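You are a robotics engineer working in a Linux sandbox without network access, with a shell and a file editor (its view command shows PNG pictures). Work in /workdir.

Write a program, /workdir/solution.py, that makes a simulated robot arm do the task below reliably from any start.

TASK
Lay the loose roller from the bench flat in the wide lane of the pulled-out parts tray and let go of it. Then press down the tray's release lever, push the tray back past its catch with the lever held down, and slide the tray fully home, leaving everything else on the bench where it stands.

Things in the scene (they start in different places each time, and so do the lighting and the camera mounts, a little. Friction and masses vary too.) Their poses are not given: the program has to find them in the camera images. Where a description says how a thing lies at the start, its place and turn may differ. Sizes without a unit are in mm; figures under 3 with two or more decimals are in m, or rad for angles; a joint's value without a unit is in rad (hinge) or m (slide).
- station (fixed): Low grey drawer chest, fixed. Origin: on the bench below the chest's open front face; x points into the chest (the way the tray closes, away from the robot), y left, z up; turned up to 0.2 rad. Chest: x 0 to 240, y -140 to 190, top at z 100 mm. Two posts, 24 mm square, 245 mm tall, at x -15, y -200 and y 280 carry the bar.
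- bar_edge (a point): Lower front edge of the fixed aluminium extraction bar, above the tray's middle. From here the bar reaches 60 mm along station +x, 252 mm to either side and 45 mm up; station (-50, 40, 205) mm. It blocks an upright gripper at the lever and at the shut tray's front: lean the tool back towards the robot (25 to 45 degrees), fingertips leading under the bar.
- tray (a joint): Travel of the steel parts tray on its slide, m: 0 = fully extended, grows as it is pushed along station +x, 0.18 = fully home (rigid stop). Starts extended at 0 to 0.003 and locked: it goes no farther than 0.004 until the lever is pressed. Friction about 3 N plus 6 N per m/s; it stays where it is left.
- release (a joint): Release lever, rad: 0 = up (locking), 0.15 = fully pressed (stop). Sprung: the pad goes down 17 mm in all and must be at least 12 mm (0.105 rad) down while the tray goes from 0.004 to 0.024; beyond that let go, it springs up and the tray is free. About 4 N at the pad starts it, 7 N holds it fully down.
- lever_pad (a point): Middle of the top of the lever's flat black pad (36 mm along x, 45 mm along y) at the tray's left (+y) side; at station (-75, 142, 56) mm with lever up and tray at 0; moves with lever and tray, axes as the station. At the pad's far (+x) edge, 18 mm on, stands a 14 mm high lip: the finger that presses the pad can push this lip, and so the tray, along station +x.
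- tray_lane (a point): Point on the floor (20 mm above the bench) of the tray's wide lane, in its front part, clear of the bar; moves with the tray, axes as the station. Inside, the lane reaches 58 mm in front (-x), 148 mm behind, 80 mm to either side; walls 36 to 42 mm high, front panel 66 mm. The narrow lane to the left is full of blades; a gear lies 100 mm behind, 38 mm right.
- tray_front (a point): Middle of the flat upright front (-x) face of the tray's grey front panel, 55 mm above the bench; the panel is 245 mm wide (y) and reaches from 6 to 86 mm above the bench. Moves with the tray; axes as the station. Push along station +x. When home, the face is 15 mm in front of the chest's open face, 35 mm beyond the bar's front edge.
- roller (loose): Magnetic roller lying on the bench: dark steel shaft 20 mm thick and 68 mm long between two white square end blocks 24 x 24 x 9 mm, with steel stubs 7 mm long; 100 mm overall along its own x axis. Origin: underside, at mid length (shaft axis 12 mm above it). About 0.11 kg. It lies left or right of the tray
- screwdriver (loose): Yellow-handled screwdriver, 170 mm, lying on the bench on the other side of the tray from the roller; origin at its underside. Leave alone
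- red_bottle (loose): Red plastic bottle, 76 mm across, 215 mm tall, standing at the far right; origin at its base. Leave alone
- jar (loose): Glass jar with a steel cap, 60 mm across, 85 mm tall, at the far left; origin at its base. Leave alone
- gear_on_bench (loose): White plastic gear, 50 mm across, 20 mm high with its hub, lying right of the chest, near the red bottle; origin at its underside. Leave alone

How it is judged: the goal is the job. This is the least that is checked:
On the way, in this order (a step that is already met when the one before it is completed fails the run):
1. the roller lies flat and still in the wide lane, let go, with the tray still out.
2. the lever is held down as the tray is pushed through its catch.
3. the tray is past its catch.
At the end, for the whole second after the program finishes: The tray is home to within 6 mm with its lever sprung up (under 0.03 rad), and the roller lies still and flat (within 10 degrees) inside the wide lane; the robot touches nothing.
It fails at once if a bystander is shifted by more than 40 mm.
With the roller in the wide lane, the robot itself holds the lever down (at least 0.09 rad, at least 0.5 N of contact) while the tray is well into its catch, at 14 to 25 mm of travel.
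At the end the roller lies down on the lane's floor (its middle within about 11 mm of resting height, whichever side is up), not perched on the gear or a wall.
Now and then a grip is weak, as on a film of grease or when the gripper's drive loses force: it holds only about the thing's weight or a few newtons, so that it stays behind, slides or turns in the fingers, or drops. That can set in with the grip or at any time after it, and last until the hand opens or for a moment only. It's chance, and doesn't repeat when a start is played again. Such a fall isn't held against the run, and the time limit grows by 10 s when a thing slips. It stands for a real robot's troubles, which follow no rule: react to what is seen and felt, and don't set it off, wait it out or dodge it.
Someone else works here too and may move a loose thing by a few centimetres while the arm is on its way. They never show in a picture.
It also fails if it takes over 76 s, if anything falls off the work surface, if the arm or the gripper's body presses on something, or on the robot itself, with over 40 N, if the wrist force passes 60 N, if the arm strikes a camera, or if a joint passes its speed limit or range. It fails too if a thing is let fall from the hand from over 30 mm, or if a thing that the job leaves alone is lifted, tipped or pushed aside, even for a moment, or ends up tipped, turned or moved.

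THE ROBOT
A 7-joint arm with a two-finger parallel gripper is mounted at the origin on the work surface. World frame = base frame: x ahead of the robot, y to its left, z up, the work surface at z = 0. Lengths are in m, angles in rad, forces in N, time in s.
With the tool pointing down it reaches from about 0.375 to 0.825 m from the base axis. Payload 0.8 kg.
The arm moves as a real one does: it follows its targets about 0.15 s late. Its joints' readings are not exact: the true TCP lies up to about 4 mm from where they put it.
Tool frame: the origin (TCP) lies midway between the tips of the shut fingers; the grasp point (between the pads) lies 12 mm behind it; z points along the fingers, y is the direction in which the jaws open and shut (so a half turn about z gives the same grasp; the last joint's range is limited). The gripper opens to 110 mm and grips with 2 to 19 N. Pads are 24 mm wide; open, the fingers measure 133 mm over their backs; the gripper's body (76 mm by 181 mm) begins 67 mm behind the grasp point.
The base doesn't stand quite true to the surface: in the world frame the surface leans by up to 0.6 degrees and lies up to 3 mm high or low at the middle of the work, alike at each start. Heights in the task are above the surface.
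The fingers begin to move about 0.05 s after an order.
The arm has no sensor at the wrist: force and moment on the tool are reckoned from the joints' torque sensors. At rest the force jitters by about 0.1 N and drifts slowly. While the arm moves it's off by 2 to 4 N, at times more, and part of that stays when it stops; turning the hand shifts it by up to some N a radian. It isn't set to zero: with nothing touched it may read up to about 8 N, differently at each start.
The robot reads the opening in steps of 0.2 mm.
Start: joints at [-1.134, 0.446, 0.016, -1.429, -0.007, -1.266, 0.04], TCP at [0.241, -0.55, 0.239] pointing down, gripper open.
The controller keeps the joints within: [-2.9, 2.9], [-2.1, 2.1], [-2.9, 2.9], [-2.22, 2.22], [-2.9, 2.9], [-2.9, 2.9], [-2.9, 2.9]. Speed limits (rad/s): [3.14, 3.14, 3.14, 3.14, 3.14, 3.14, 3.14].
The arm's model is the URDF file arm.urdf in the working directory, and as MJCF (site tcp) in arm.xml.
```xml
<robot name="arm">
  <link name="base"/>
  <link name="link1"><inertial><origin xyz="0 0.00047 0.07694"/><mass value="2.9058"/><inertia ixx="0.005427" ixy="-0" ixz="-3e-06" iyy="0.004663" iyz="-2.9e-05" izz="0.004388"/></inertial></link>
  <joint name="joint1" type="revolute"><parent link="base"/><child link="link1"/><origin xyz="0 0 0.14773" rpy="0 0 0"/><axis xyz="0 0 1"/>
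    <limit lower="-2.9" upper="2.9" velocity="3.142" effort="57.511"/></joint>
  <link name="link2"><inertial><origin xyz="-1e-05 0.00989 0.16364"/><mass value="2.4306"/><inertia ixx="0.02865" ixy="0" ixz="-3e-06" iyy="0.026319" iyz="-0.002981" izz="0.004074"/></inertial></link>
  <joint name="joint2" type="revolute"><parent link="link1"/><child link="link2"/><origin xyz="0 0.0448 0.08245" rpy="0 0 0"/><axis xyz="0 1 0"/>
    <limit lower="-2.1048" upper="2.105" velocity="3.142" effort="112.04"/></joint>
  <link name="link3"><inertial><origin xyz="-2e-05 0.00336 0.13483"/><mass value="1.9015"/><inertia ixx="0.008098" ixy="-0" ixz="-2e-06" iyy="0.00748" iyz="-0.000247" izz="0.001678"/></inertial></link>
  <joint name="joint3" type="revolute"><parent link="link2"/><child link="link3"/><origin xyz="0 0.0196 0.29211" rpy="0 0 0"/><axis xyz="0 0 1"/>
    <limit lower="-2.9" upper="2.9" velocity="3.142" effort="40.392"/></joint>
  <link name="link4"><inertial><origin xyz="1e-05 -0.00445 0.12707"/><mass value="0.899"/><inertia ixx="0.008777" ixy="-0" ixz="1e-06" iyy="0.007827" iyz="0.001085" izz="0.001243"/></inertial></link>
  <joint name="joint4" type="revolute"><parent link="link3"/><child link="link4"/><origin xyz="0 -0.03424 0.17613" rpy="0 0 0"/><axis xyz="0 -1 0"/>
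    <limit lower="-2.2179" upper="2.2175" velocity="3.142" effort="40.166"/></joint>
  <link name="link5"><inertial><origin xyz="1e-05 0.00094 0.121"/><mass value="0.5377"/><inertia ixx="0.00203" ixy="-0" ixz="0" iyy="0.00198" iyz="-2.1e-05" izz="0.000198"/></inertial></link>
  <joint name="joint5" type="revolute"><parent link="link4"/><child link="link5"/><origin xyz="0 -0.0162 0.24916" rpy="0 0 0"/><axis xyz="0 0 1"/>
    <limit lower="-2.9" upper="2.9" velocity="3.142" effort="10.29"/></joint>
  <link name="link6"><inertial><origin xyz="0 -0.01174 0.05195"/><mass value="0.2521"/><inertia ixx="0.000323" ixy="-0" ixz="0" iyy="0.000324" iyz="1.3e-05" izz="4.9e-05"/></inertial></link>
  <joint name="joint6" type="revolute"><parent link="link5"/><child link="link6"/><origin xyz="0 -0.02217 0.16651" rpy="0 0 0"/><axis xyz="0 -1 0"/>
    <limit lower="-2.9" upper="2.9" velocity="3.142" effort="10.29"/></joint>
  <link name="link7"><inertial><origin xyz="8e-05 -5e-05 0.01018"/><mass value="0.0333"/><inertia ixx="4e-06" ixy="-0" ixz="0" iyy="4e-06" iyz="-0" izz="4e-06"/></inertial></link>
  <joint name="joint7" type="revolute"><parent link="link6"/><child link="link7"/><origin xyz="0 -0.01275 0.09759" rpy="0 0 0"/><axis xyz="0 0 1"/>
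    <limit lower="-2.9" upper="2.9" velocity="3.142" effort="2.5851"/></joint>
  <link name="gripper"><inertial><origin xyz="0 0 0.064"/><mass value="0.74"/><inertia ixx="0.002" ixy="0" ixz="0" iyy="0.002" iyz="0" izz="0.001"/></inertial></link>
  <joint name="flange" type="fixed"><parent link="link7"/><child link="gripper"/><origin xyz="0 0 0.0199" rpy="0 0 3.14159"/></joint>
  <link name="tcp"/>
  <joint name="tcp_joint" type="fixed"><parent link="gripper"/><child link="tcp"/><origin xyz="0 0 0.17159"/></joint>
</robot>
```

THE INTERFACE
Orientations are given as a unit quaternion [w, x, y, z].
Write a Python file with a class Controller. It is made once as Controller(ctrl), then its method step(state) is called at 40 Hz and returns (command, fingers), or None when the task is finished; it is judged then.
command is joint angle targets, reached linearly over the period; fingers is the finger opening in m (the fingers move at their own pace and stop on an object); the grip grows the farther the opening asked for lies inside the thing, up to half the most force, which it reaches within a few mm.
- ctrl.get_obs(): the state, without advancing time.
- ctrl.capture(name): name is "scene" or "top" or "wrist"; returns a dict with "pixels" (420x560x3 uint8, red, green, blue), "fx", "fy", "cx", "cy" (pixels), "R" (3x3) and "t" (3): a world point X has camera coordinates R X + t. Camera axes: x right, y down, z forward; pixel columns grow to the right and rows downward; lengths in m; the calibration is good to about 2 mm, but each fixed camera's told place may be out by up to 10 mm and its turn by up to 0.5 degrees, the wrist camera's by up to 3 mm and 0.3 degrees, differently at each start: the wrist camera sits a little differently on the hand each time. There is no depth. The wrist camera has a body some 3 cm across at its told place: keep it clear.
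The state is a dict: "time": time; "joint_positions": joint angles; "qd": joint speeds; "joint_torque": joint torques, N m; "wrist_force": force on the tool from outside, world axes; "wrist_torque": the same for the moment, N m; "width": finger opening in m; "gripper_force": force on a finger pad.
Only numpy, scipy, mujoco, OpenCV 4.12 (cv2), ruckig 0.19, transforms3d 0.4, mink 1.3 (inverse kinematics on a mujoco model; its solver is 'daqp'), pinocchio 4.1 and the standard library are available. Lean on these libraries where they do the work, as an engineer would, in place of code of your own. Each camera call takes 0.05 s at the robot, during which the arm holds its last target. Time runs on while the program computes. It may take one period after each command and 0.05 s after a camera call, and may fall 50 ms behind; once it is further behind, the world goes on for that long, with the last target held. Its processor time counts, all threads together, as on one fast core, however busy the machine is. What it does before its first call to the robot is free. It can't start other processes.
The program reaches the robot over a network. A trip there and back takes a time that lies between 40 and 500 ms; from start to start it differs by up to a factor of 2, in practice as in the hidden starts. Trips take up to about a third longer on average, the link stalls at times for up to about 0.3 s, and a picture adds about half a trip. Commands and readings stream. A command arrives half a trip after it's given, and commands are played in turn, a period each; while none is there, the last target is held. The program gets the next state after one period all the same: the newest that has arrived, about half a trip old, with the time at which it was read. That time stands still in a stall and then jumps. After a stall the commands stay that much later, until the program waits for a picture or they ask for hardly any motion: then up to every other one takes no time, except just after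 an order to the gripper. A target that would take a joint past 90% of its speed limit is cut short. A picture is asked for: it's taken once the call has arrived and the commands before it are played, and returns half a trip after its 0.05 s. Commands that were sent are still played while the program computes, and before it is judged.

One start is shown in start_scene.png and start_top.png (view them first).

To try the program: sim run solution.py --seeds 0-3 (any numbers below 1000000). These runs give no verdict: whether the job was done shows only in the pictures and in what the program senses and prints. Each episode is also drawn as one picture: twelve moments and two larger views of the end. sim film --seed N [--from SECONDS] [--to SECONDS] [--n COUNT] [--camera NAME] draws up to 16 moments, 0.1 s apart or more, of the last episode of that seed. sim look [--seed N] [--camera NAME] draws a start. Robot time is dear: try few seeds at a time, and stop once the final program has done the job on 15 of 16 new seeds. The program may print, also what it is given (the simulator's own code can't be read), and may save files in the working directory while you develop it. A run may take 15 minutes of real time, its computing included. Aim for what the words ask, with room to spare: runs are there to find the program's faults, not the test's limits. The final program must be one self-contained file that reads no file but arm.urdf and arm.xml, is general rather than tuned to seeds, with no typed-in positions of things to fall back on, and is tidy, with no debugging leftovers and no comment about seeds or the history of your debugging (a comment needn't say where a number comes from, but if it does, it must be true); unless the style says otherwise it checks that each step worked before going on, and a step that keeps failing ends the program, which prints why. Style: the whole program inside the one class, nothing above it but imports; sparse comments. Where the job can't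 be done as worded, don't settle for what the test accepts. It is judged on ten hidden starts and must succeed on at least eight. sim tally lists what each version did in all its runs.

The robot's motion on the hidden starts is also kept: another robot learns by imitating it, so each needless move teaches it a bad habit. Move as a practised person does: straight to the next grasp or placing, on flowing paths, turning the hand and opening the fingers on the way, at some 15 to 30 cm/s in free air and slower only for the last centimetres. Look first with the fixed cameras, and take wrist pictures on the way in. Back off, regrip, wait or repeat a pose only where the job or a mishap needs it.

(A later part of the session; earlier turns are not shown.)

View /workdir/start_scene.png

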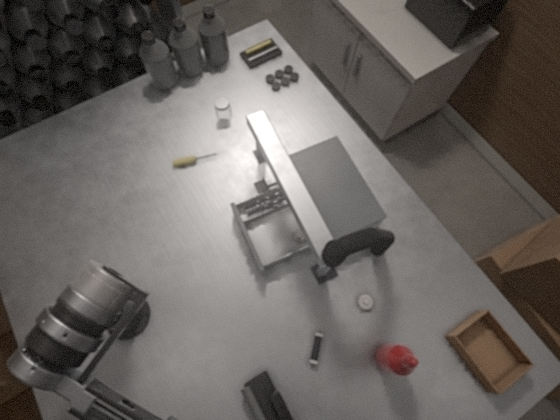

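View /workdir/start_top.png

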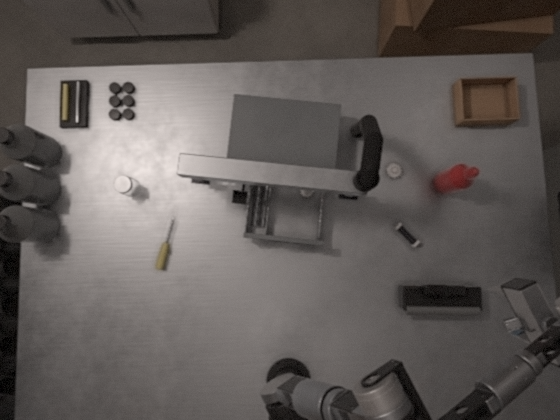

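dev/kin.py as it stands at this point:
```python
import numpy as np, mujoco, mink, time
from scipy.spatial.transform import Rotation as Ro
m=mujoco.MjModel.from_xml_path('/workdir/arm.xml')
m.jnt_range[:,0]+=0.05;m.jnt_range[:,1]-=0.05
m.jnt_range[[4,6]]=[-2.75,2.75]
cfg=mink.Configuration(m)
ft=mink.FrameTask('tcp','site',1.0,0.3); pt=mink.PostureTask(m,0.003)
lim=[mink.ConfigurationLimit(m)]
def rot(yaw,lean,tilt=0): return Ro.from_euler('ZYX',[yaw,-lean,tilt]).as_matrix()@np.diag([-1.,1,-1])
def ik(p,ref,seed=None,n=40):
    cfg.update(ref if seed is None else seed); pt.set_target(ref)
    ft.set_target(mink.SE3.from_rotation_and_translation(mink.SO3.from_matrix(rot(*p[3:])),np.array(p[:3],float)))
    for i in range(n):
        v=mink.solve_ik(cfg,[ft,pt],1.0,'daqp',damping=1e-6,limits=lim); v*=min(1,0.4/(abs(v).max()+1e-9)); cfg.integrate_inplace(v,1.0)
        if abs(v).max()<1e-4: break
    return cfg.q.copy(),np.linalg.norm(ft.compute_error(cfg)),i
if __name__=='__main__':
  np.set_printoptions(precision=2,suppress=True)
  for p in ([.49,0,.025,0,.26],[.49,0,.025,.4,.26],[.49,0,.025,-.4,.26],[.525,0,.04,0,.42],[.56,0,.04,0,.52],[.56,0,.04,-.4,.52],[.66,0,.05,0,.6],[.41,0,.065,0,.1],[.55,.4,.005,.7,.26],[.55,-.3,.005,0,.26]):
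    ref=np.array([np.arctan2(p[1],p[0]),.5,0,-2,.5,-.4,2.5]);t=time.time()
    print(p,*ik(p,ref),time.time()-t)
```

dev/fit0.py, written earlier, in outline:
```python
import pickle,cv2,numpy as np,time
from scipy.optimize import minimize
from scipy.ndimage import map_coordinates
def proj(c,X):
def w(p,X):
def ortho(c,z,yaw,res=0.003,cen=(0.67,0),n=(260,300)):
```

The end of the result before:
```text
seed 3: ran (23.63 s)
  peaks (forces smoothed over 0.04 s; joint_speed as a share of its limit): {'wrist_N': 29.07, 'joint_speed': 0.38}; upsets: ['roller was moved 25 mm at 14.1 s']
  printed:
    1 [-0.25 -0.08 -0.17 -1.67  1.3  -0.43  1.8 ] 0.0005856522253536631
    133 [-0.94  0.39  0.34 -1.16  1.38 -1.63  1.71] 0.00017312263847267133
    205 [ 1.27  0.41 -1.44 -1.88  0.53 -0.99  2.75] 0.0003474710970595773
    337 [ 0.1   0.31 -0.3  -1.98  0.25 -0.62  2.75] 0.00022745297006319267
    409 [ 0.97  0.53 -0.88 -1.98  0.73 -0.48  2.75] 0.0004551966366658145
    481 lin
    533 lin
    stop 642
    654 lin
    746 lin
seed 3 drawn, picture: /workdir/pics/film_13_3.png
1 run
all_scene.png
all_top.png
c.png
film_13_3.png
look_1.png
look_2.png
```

```bash
cd /workdir; cat > dev/exv.py <<'E'
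import sys; sys.path.insert(0,'dev')
import pickle,cv2,numpy as np,mujoco
from kin import m
log,pics=pickle.load(open('data/ex.pkl','rb'))
D=mujoco.MjData(m)
def fk(q): D.qpos[:]=q; mujoco.mj_kinematics(m,D); return D.site_xpos[0].copy()
W=[p[1]['pixels'][:,:,::-1] for p in pics if p[0]=='wrist']; W+=[W[0]*0]*(9-len(W))
cv2.imwrite('pics/w.png',np.vstack([np.hstack(W[i:i+3]) for i in (0,3,6)]))
W=[cv2.resize(p[1]['pixels'][:,:,::-1],None,fx=1.6,fy=1.6) for p in pics if p[0]!='wrist'][:4]
cv2.imwrite('pics/c.png',np.vstack([np.hstack(W[i:i+2]) for i in (0,2)]))
np.set_printoptions(precision=1,suppress=True)
for i in range(520,790,4):
    s,q=log[i]; print(i,round(s['time'],3),fk(q)*1e3,fk(s['joint_positions'])*1e3,s['wrist_force'])
E
python dev/exv.py
```

View /workdir/pics/film_13_3.png

View /workdir/pics/w.png

View /workdir/pics/c.png

```text
520 14.25 [540.5  94.4  75. ] [533.2  93.9  85. ] [ 0.4 -1.7 -0.2]
524 14.35 [540.5  94.4  75. ] [536.5  94.1  80.4] [ 1.3 -2.  -0.3]
528 14.45 [540.5  94.4  75. ] [539.1  94.4  76.5] [ 0.5 -3.2 -0.6]
532 14.55 [540.5  94.4  75. ] [540.1  94.3  75.2] [-1.2 -1.4 -0.2]
536 14.983 [540.5  94.4  73.8] [540.5  94.4  75. ] [-2.2 -1.4 -0.4]
540 15.083 [540.5  94.4  72.3] [540.6  94.5  75. ] [-2.6 -2.  -0.7]
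544 15.183 [540.5  94.4  70.8] [541.2  94.7  74.5] [-0.8 -1.8  0.2]
548 15.283 [540.5  94.4  69.3] [542.   95.1  73.6] [-0.6 -1.6  0.8]
552 15.383 [540.5  94.4  67.8] [542.8  95.4  72.5] [ 0.1 -2.2  1. ]
556 15.483 [540.5  94.4  66.3] [543.6  95.7  71.5] [ 1.1 -2.8 -0.5]
560 15.583 [540.5  94.4  64.8] [542.7  95.3  69.4] [ 0.5 -2.1 -0.4]
564 15.683 [540.5  94.4  63.2] [541.7  94.8  67.3] [ 2.8 -1.4  1.4]
568 15.783 [540.5  94.4  61.7] [541.2  94.6  65.4] [ 4.  -2.5  1.5]
572 15.883 [540.5  94.4  60.2] [540.9  94.5  63.7] [ 2.  -2.8  1.5]
576 15.983 [540.5  94.4  58.7] [540.7  94.5  62.2] [ 2.1 -3.7  2.7]
580 16.083 [540.5  94.4  57.2] [540.6  94.4  60.6] [ 1.5 -3.2 -1. ]
584 16.183 [540.5  94.4  55.7] [540.7  94.4  59.2] [-0.9 -3.3  4.3]
588 16.283 [540.5  94.4  54.2] [540.8  94.4  58. ] [-1.2 -2.8  5.7]
592 16.383 [540.5  94.4  52.7] [540.8  94.4  56.5] [-1.  -3.1  4.6]
596 16.483 [540.5  94.4  51.1] [540.9  94.4  54.9] [-1.2 -2.7  4.6]
600 16.583 [540.5  94.4  49.6] [541.   94.4  53.4] [-1.7 -1.4  3.6]
604 16.683 [540.5  94.4  48.1] [541.1  94.4  51.9] [-2.  -1.8  4. ]
608 16.783 [540.5  94.4  46.6] [541.2  94.4  50.5] [-2.1 -2.9  4.4]
612 16.883 [540.5  94.4  45.1] [541.4  94.4  49. ] [-1.6 -2.3  4.4]
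616 16.983 [540.5  94.4  43.6] [541.5  94.4  47.6] [-0.7 -1.2  5. ]
620 17.083 [540.5  94.4  42.1] [541.7  94.4  46.2] [ 1.6 -1.2  6.6]
624 17.183 [540.5  94.4  40.6] [541.9  94.4  44.8] [ 2.3 -0.4  6.7]
628 17.283 [540.5  94.4  39. ] [542.1  94.4  43.4] [ 3.  -1.1  6.8]
632 17.383 [540.5  94.4  37.5] [542.3  94.4  42.1] [0.8 0.1 8.1]
636 17.483 [540.5  94.4  36. ] [542.5  94.4  40.7] [ 1.4 -0.6  7.6]
640 17.583 [540.5  94.4  34.5] [542.8  94.3  39.7] [-1.7 -0.3 15.2]
644 17.683 [540.5  94.4  34.1] [544.   94.3  39.4] [-1.8  0.5 20.6]
648 17.783 [540.5  94.4  34.1] [545.3  94.4  39.3] [-1.7  0.5 23.2]
652 17.883 [540.5  94.4  34.1] [545.8  94.4  39.2] [-1.5  1.3 25.1]
656 18.142 [541.6  94.4  34.2] [546.   94.4  39.2] [-1.5  0.6 25.8]
660 18.242 [543.8  94.5  34.2] [546.   94.4  39.2] [-1.7  0.6 26.2]
664 18.342 [545.9  94.6  34.3] [546.7  94.4  39.1] [-0.4  0.7 27.6]
668 18.442 [548.1  94.6  34.3] [547.7  94.3  39. ] [-1.1 -0.1 29.1]
672 18.542 [550.3  94.7  34.4] [549.4  94.4  39.1] [-1.1 -0.4 27.2]
676 18.642 [552.5  94.8  34.4] [551.2  94.5  39.2] [-0.9  0.8 25.7]
680 18.742 [554.6  94.9  34.5] [553.   94.6  39.3] [-2.9  1.  25.9]
684 18.842 [556.8  94.9  34.5] [555.2  94.6  39.4] [-1.9  2.  25.8]
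688 18.942 [559.   95.   34.6] [557.3  94.7  39.4] [-1.6  0.4 25.8]
692 19.042 [561.2  95.1  34.6] [559.5  94.8  39.5] [-2.3 -0.3 25.5]
696 19.142 [563.3  95.1  34.7] [561.6  94.9  39.5] [-3.5 -0.1 25.4]
700 19.242 [565.5  95.2  34.7] [563.8  94.9  39.6] [-4.2 -0.3 27. ]
704 19.342 [567.7  95.3  34.8] [565.9  95.   39.7] [-2.9 -0.1 27.5]
708 19.442 [569.9  95.3  34.8] [568.1  95.1  39.7] [-3.2 -0.6 26.4]
712 19.542 [572.1  95.4  34.9] [570.3  95.1  39.8] [-2.9 -1.2 25.1]
716 19.642 [574.2  95.5  34.9] [572.4  95.2  39.8] [-2.7 -1.6 24.8]
720 19.742 [576.4  95.6  35. ] [574.6  95.3  39.9] [-2.3  0.6 25.8]
724 19.842 [578.6  95.6  35. ] [576.7  95.4  39.9] [-2.   0.5 25.6]
728 19.942 [580.8  95.7  35.1] [578.9  95.5  40. ] [-2.2  1.9 26.3]
732 20.042 [582.9  95.8  35.1] [581.1  95.5  40.1] [-3.8  1.4 25.5]
736 20.142 [583.5  95.8  35.1] [583.2  95.6  40.1] [-3.5  0.3 23.5]
740 20.242 [583.5  95.8  35.1] [585.3  95.7  40.2] [-4.6 -1.  23.7]
744 20.342 [583.5  95.8  35.1] [586.2  95.7  40.2] [-5.5 -0.5 24.1]
748 20.6 [579.1  95.   39.5] [586.4  95.7  40.2] [-5.  -0.1 23.3]
752 20.7 [570.5  93.5  48.2] [586.4  95.7  40.2] [-4.9 -0.2 23.4]
756 20.8 [561.8  92.   56.9] [583.6  95.8  41.2] [ 5.1 -1.8  5.3]
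760 20.9 [553.1  90.5  65.6] [575.   95.4  45.3] [ 5.8 -0.7  5.2]
764 21.0 [544.5  89.   74.3] [566.2  95.   52.8] [4.5 0.5 4.4]
768 21.1 [535.8  87.5  83. ] [556.   92.9  60.3] [ 1.2 -2.1  1.3]
772 21.2 [527.1  85.9  91.7] [544.1  89.8  66.4] [ 2.3 -1.6  0.4]
776 21.3 [518.4  84.4 100.4] [535.3  88.1  74.9] [ 2.3 -2.3  2.4]
780 21.4 [509.8  82.9 109.1] [526.8  86.5  83.8] [ 2.5 -3.5 -0.1]
784 21.5 [501.1  81.4 117.8] [518.2  85.   92.6] [ 2.1 -2.2 -0.5]
788 21.6 [498.9  81.  119.9] [509.6  83.4 101.4] [-0.2 -2.1  0.4]
```

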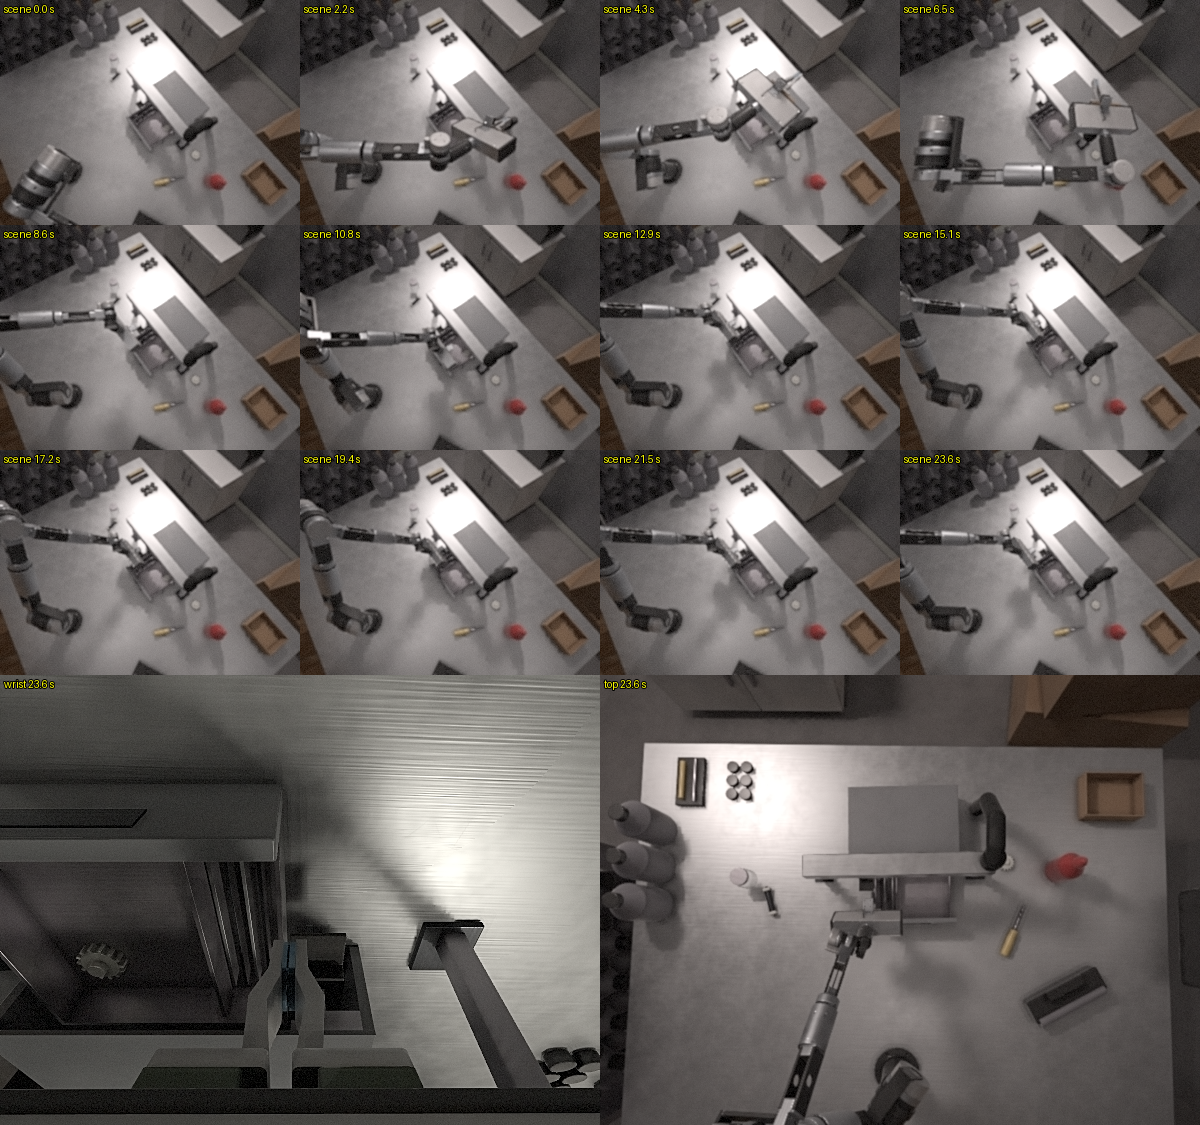

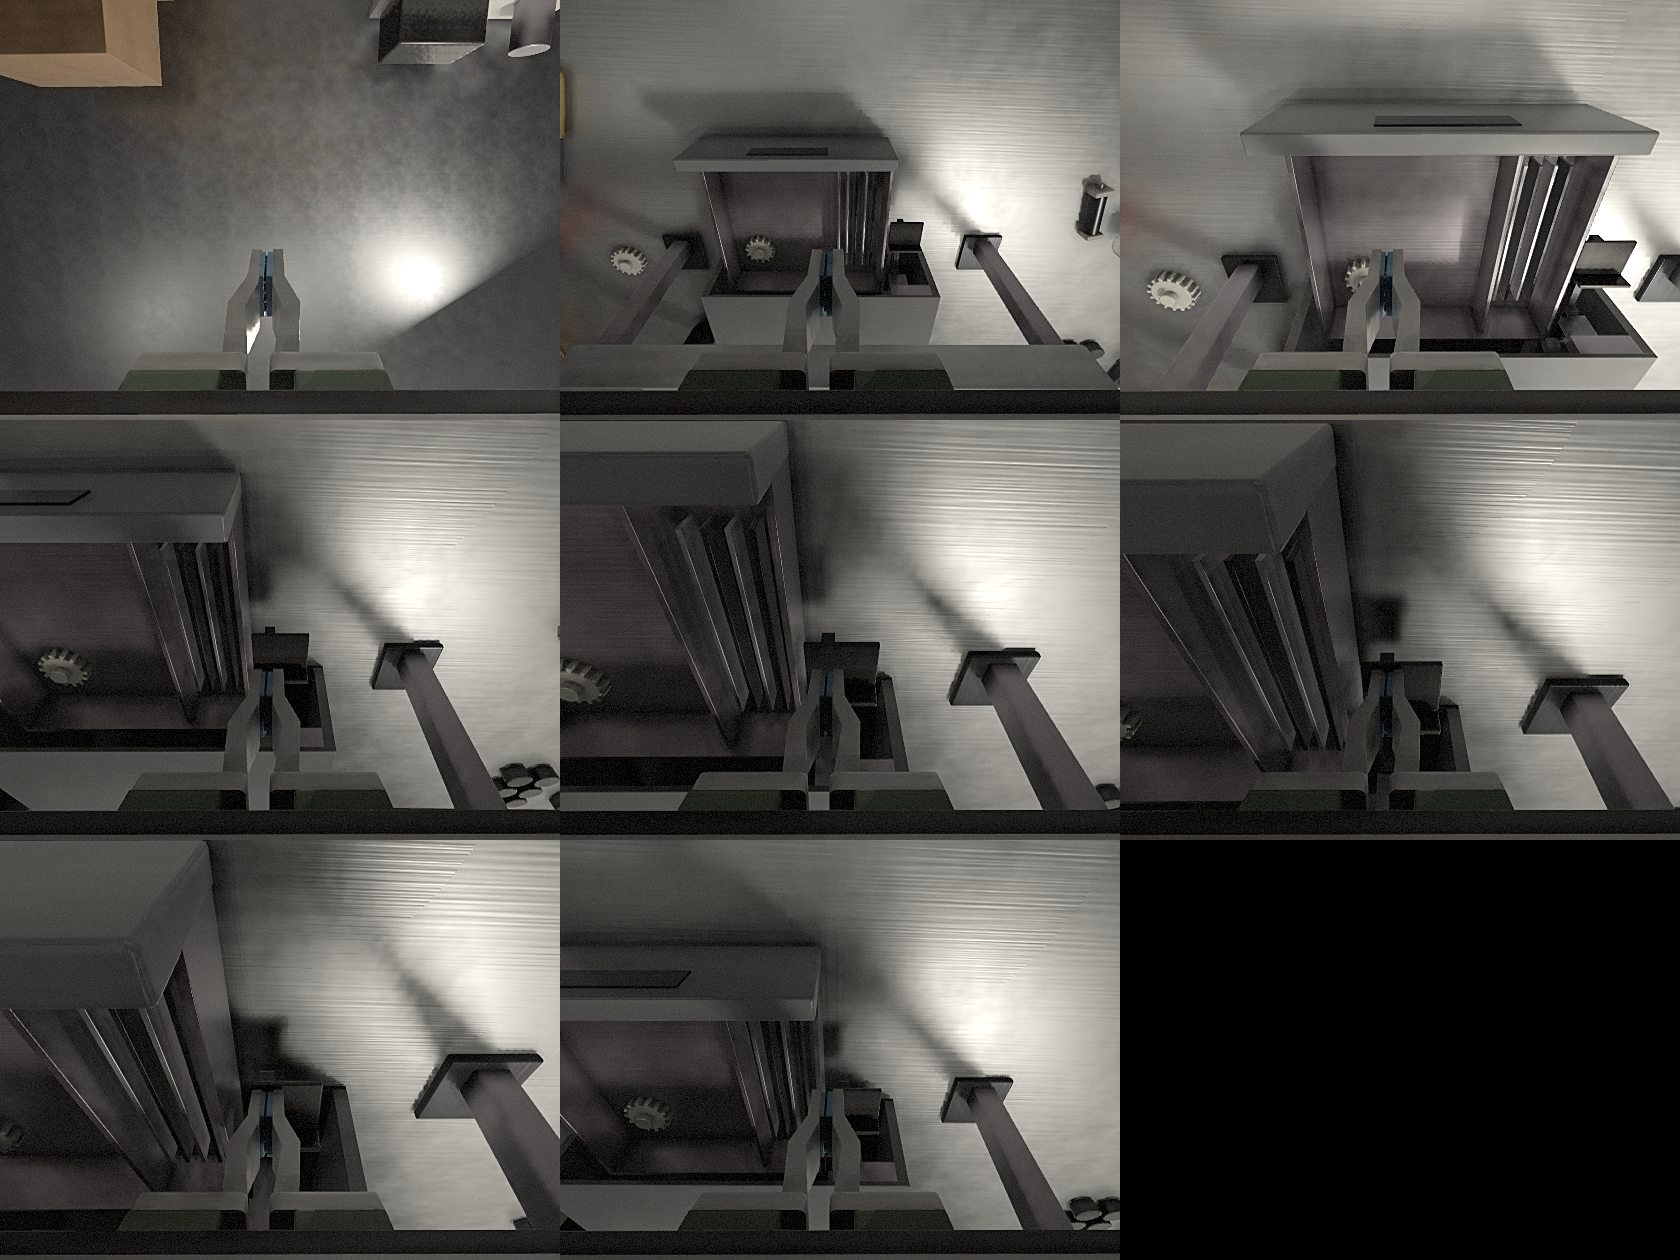

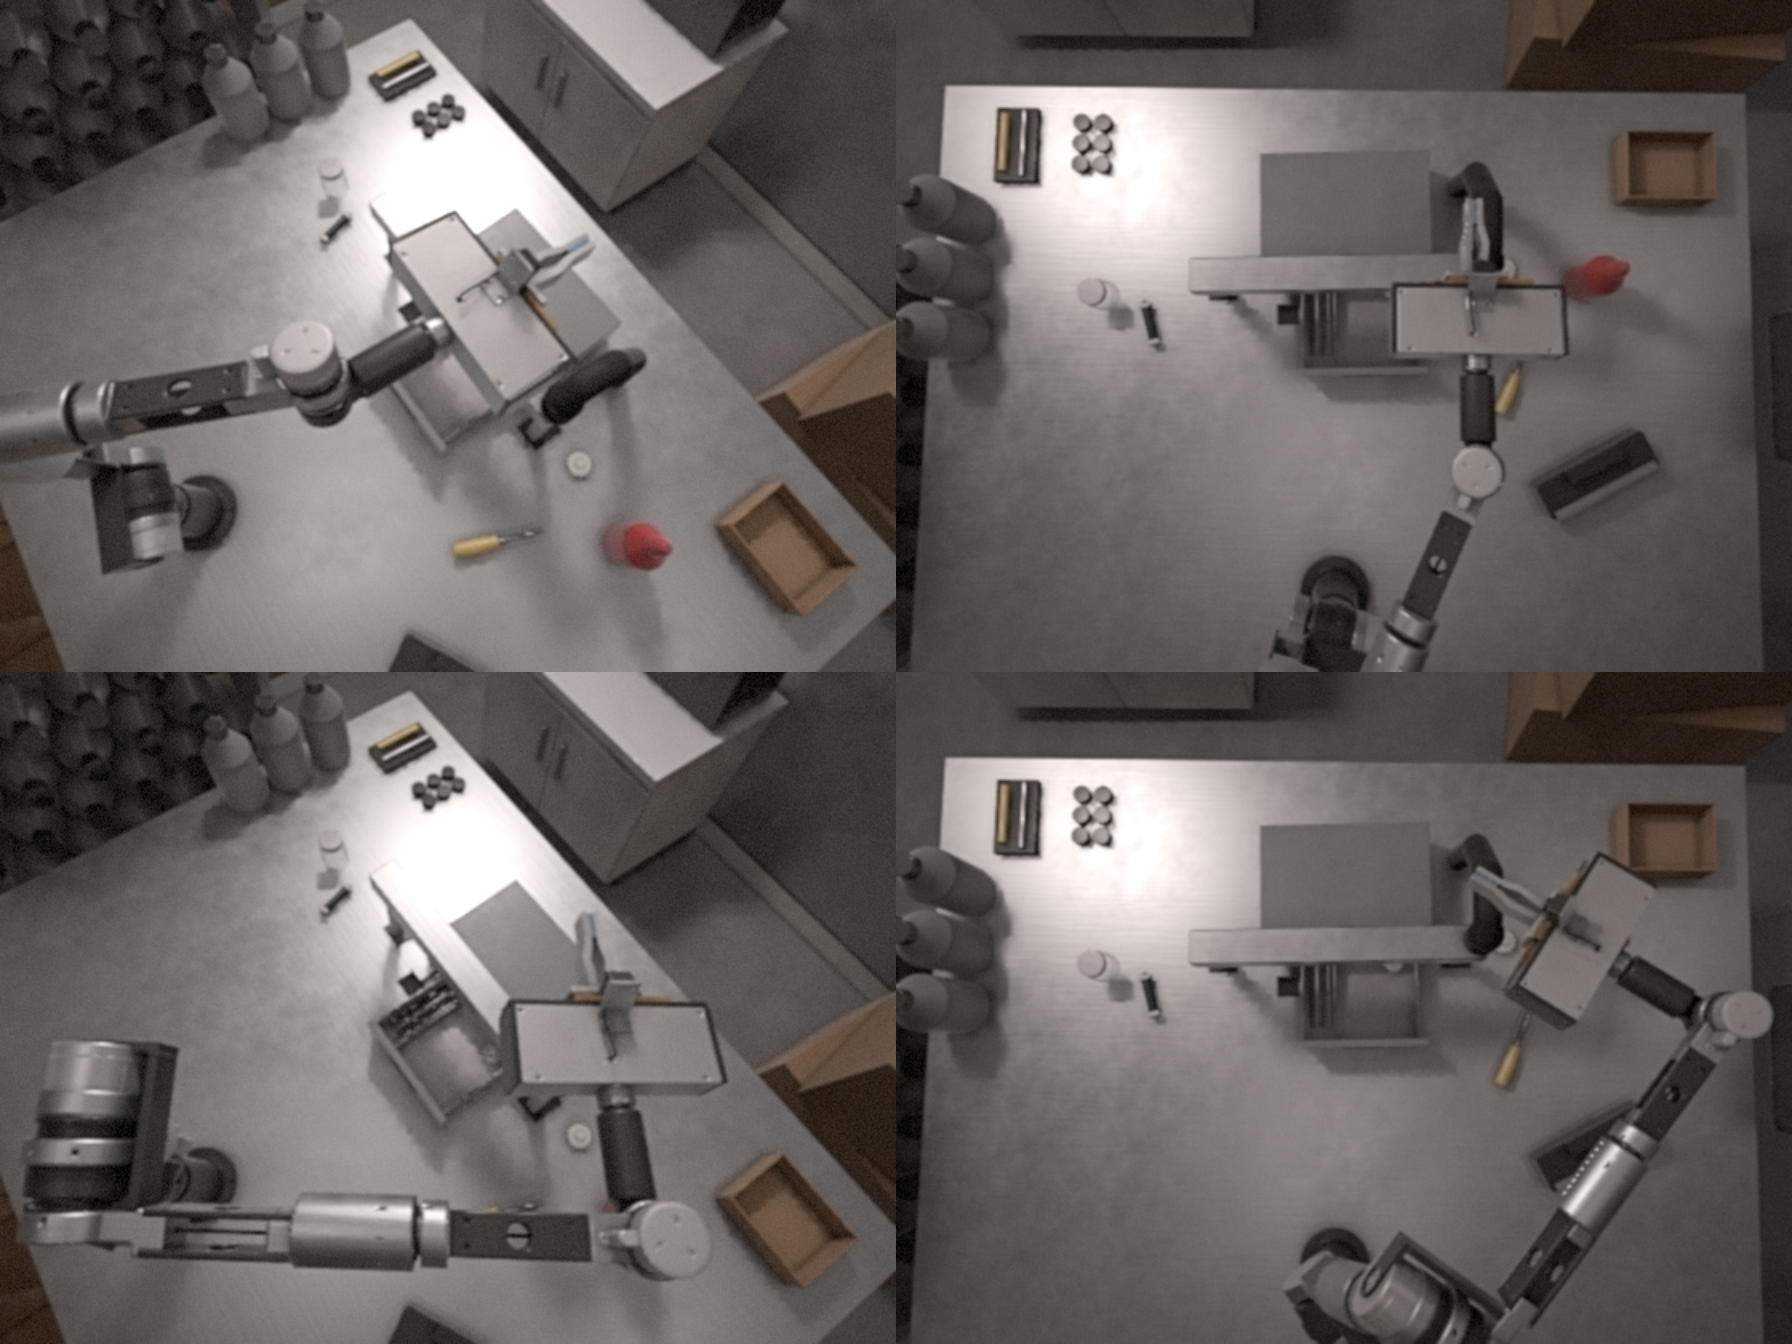

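```bash
cd /workdir; cat > dev/exg.py <<'E'
import sys; sys.path.insert(0,'dev')
import pickle,cv2,numpy as np,mujoco
from kin import m
from fit0 import proj
log,pics=pickle.load(open('data/ex.pkl','rb'))
D=mujoco.MjData(m); out=[]
for n,c,o in [p for p in pics if p[0]!='wrist'][:4]:
    D.qpos[:]=o['joint_positions']; mujoco.mj_kinematics(m,D); p=D.site_xpos[0];R=D.site_xmat[0].reshape(3,3)
    P=lambda X: proj(c,np.array(X)/1e3@R.T+p)
    ce=P([0,0,-90]); k=5; x0,y0=int(ce[0]-90),int(ce[1]-80)
    im=cv2.warpAffine(np.ascontiguousarray(c['pixels'][:,:,::-1]),np.array([[k,0,-k*x0],[0,k,-k*y0]],float),(900,800),flags=cv2.INTER_CUBIC)
    def L(a,b,col): cv2.line(im,*[tuple(int(v) for v in (P(x)-[x0,y0])*k) for x in(a,b)],col,1)
    for x,col in((-38,(0,0,255)),(38,(255,0,0))):
        q=[[x,-90,-79],[x,90,-79],[x,90,-160],[x,-90,-160]]
        for i in range(4): L(q[i],q[i-1],col)
    L([0,0,0],[0,0,-170],(0,255,0)); L([0,0,-90],[-80,0,-90],(0,255,255))
    out.append(im)
cv2.imwrite('pics/c.png',np.vstack([np.hstack(out[:2]),np.hstack(out[2:])]))
E
python dev/exg.py; sim film --seed 3 --from 1 --to 10 --n 12 --camera top
```

View /workdir/pics/c.png

```text
picture: /workdir/pics/part_0_3.png
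```

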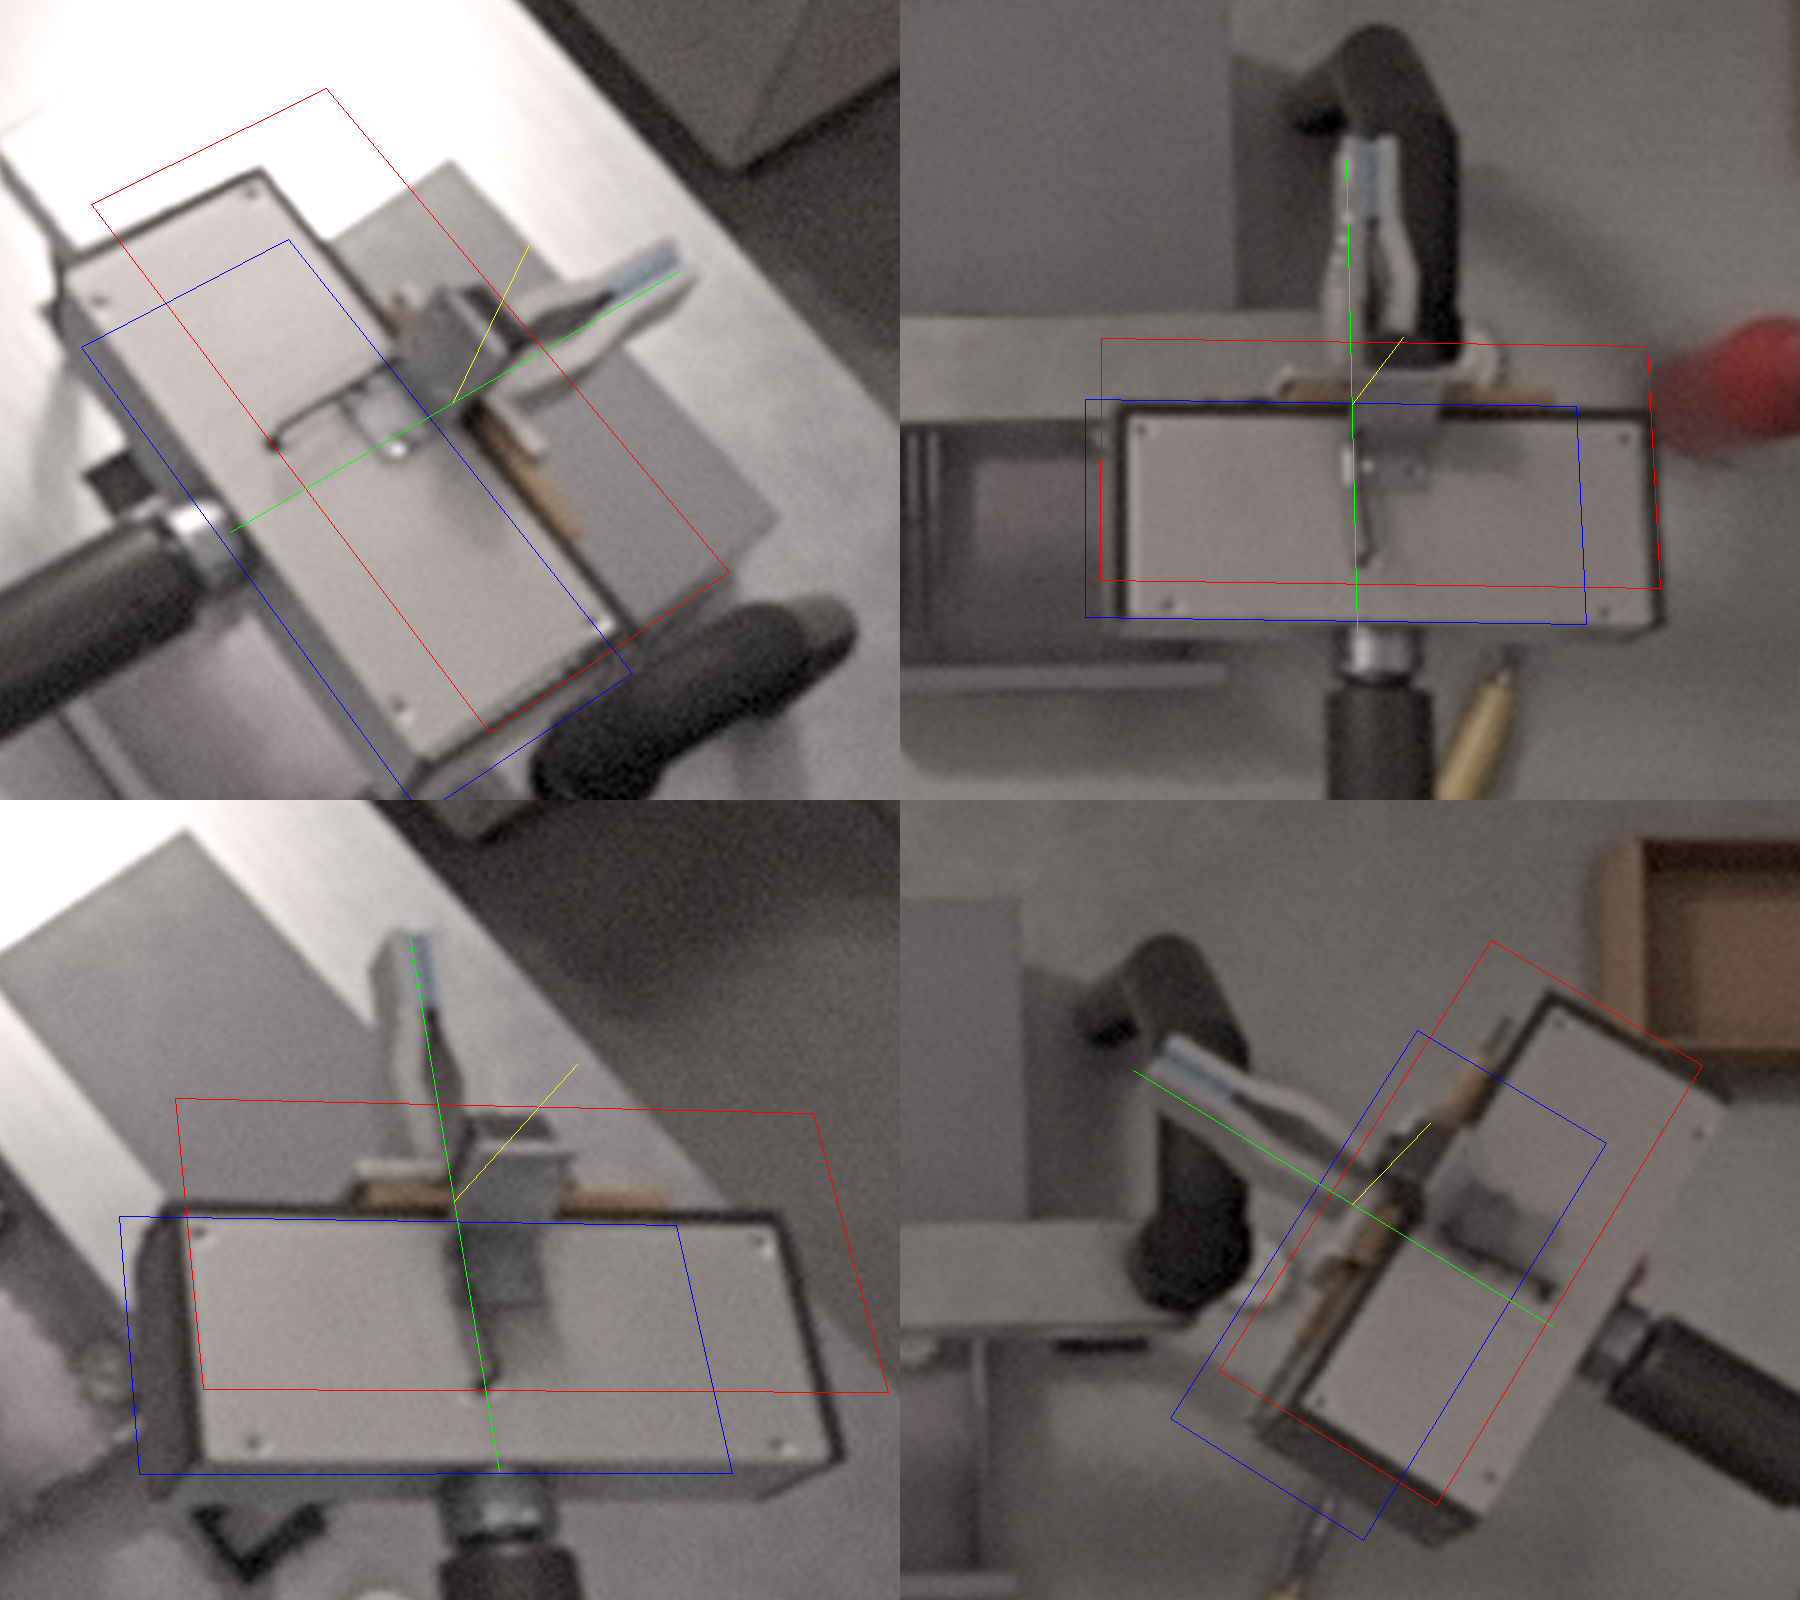

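```bash
cd /workdir; cat > dev/exm.py <<'E'
import sys; sys.path.insert(0,'dev')
import pickle,cv2,numpy as np
from fit0 import proj
log,pics=pickle.load(open('data/ex.pkl','rb'))
W=[p[1] for p in pics if p[0]=='wrist']
ims=[]
for c in W[1:4]:
    g=c['pixels'][:,:,::-1].astype(np.float32); g=(255*(g/255)**0.6).astype(np.uint8)
    ims.append(cv2.resize(g,None,fx=3,fy=3,interpolation=cv2.INTER_CUBIC))
for i,im in enumerate(ims): cv2.imwrite('pics/w%d.png'%i,im)
E
python dev/exm.py
```

View /workdir/pics/w0.png

View /workdir/pics/w1.png

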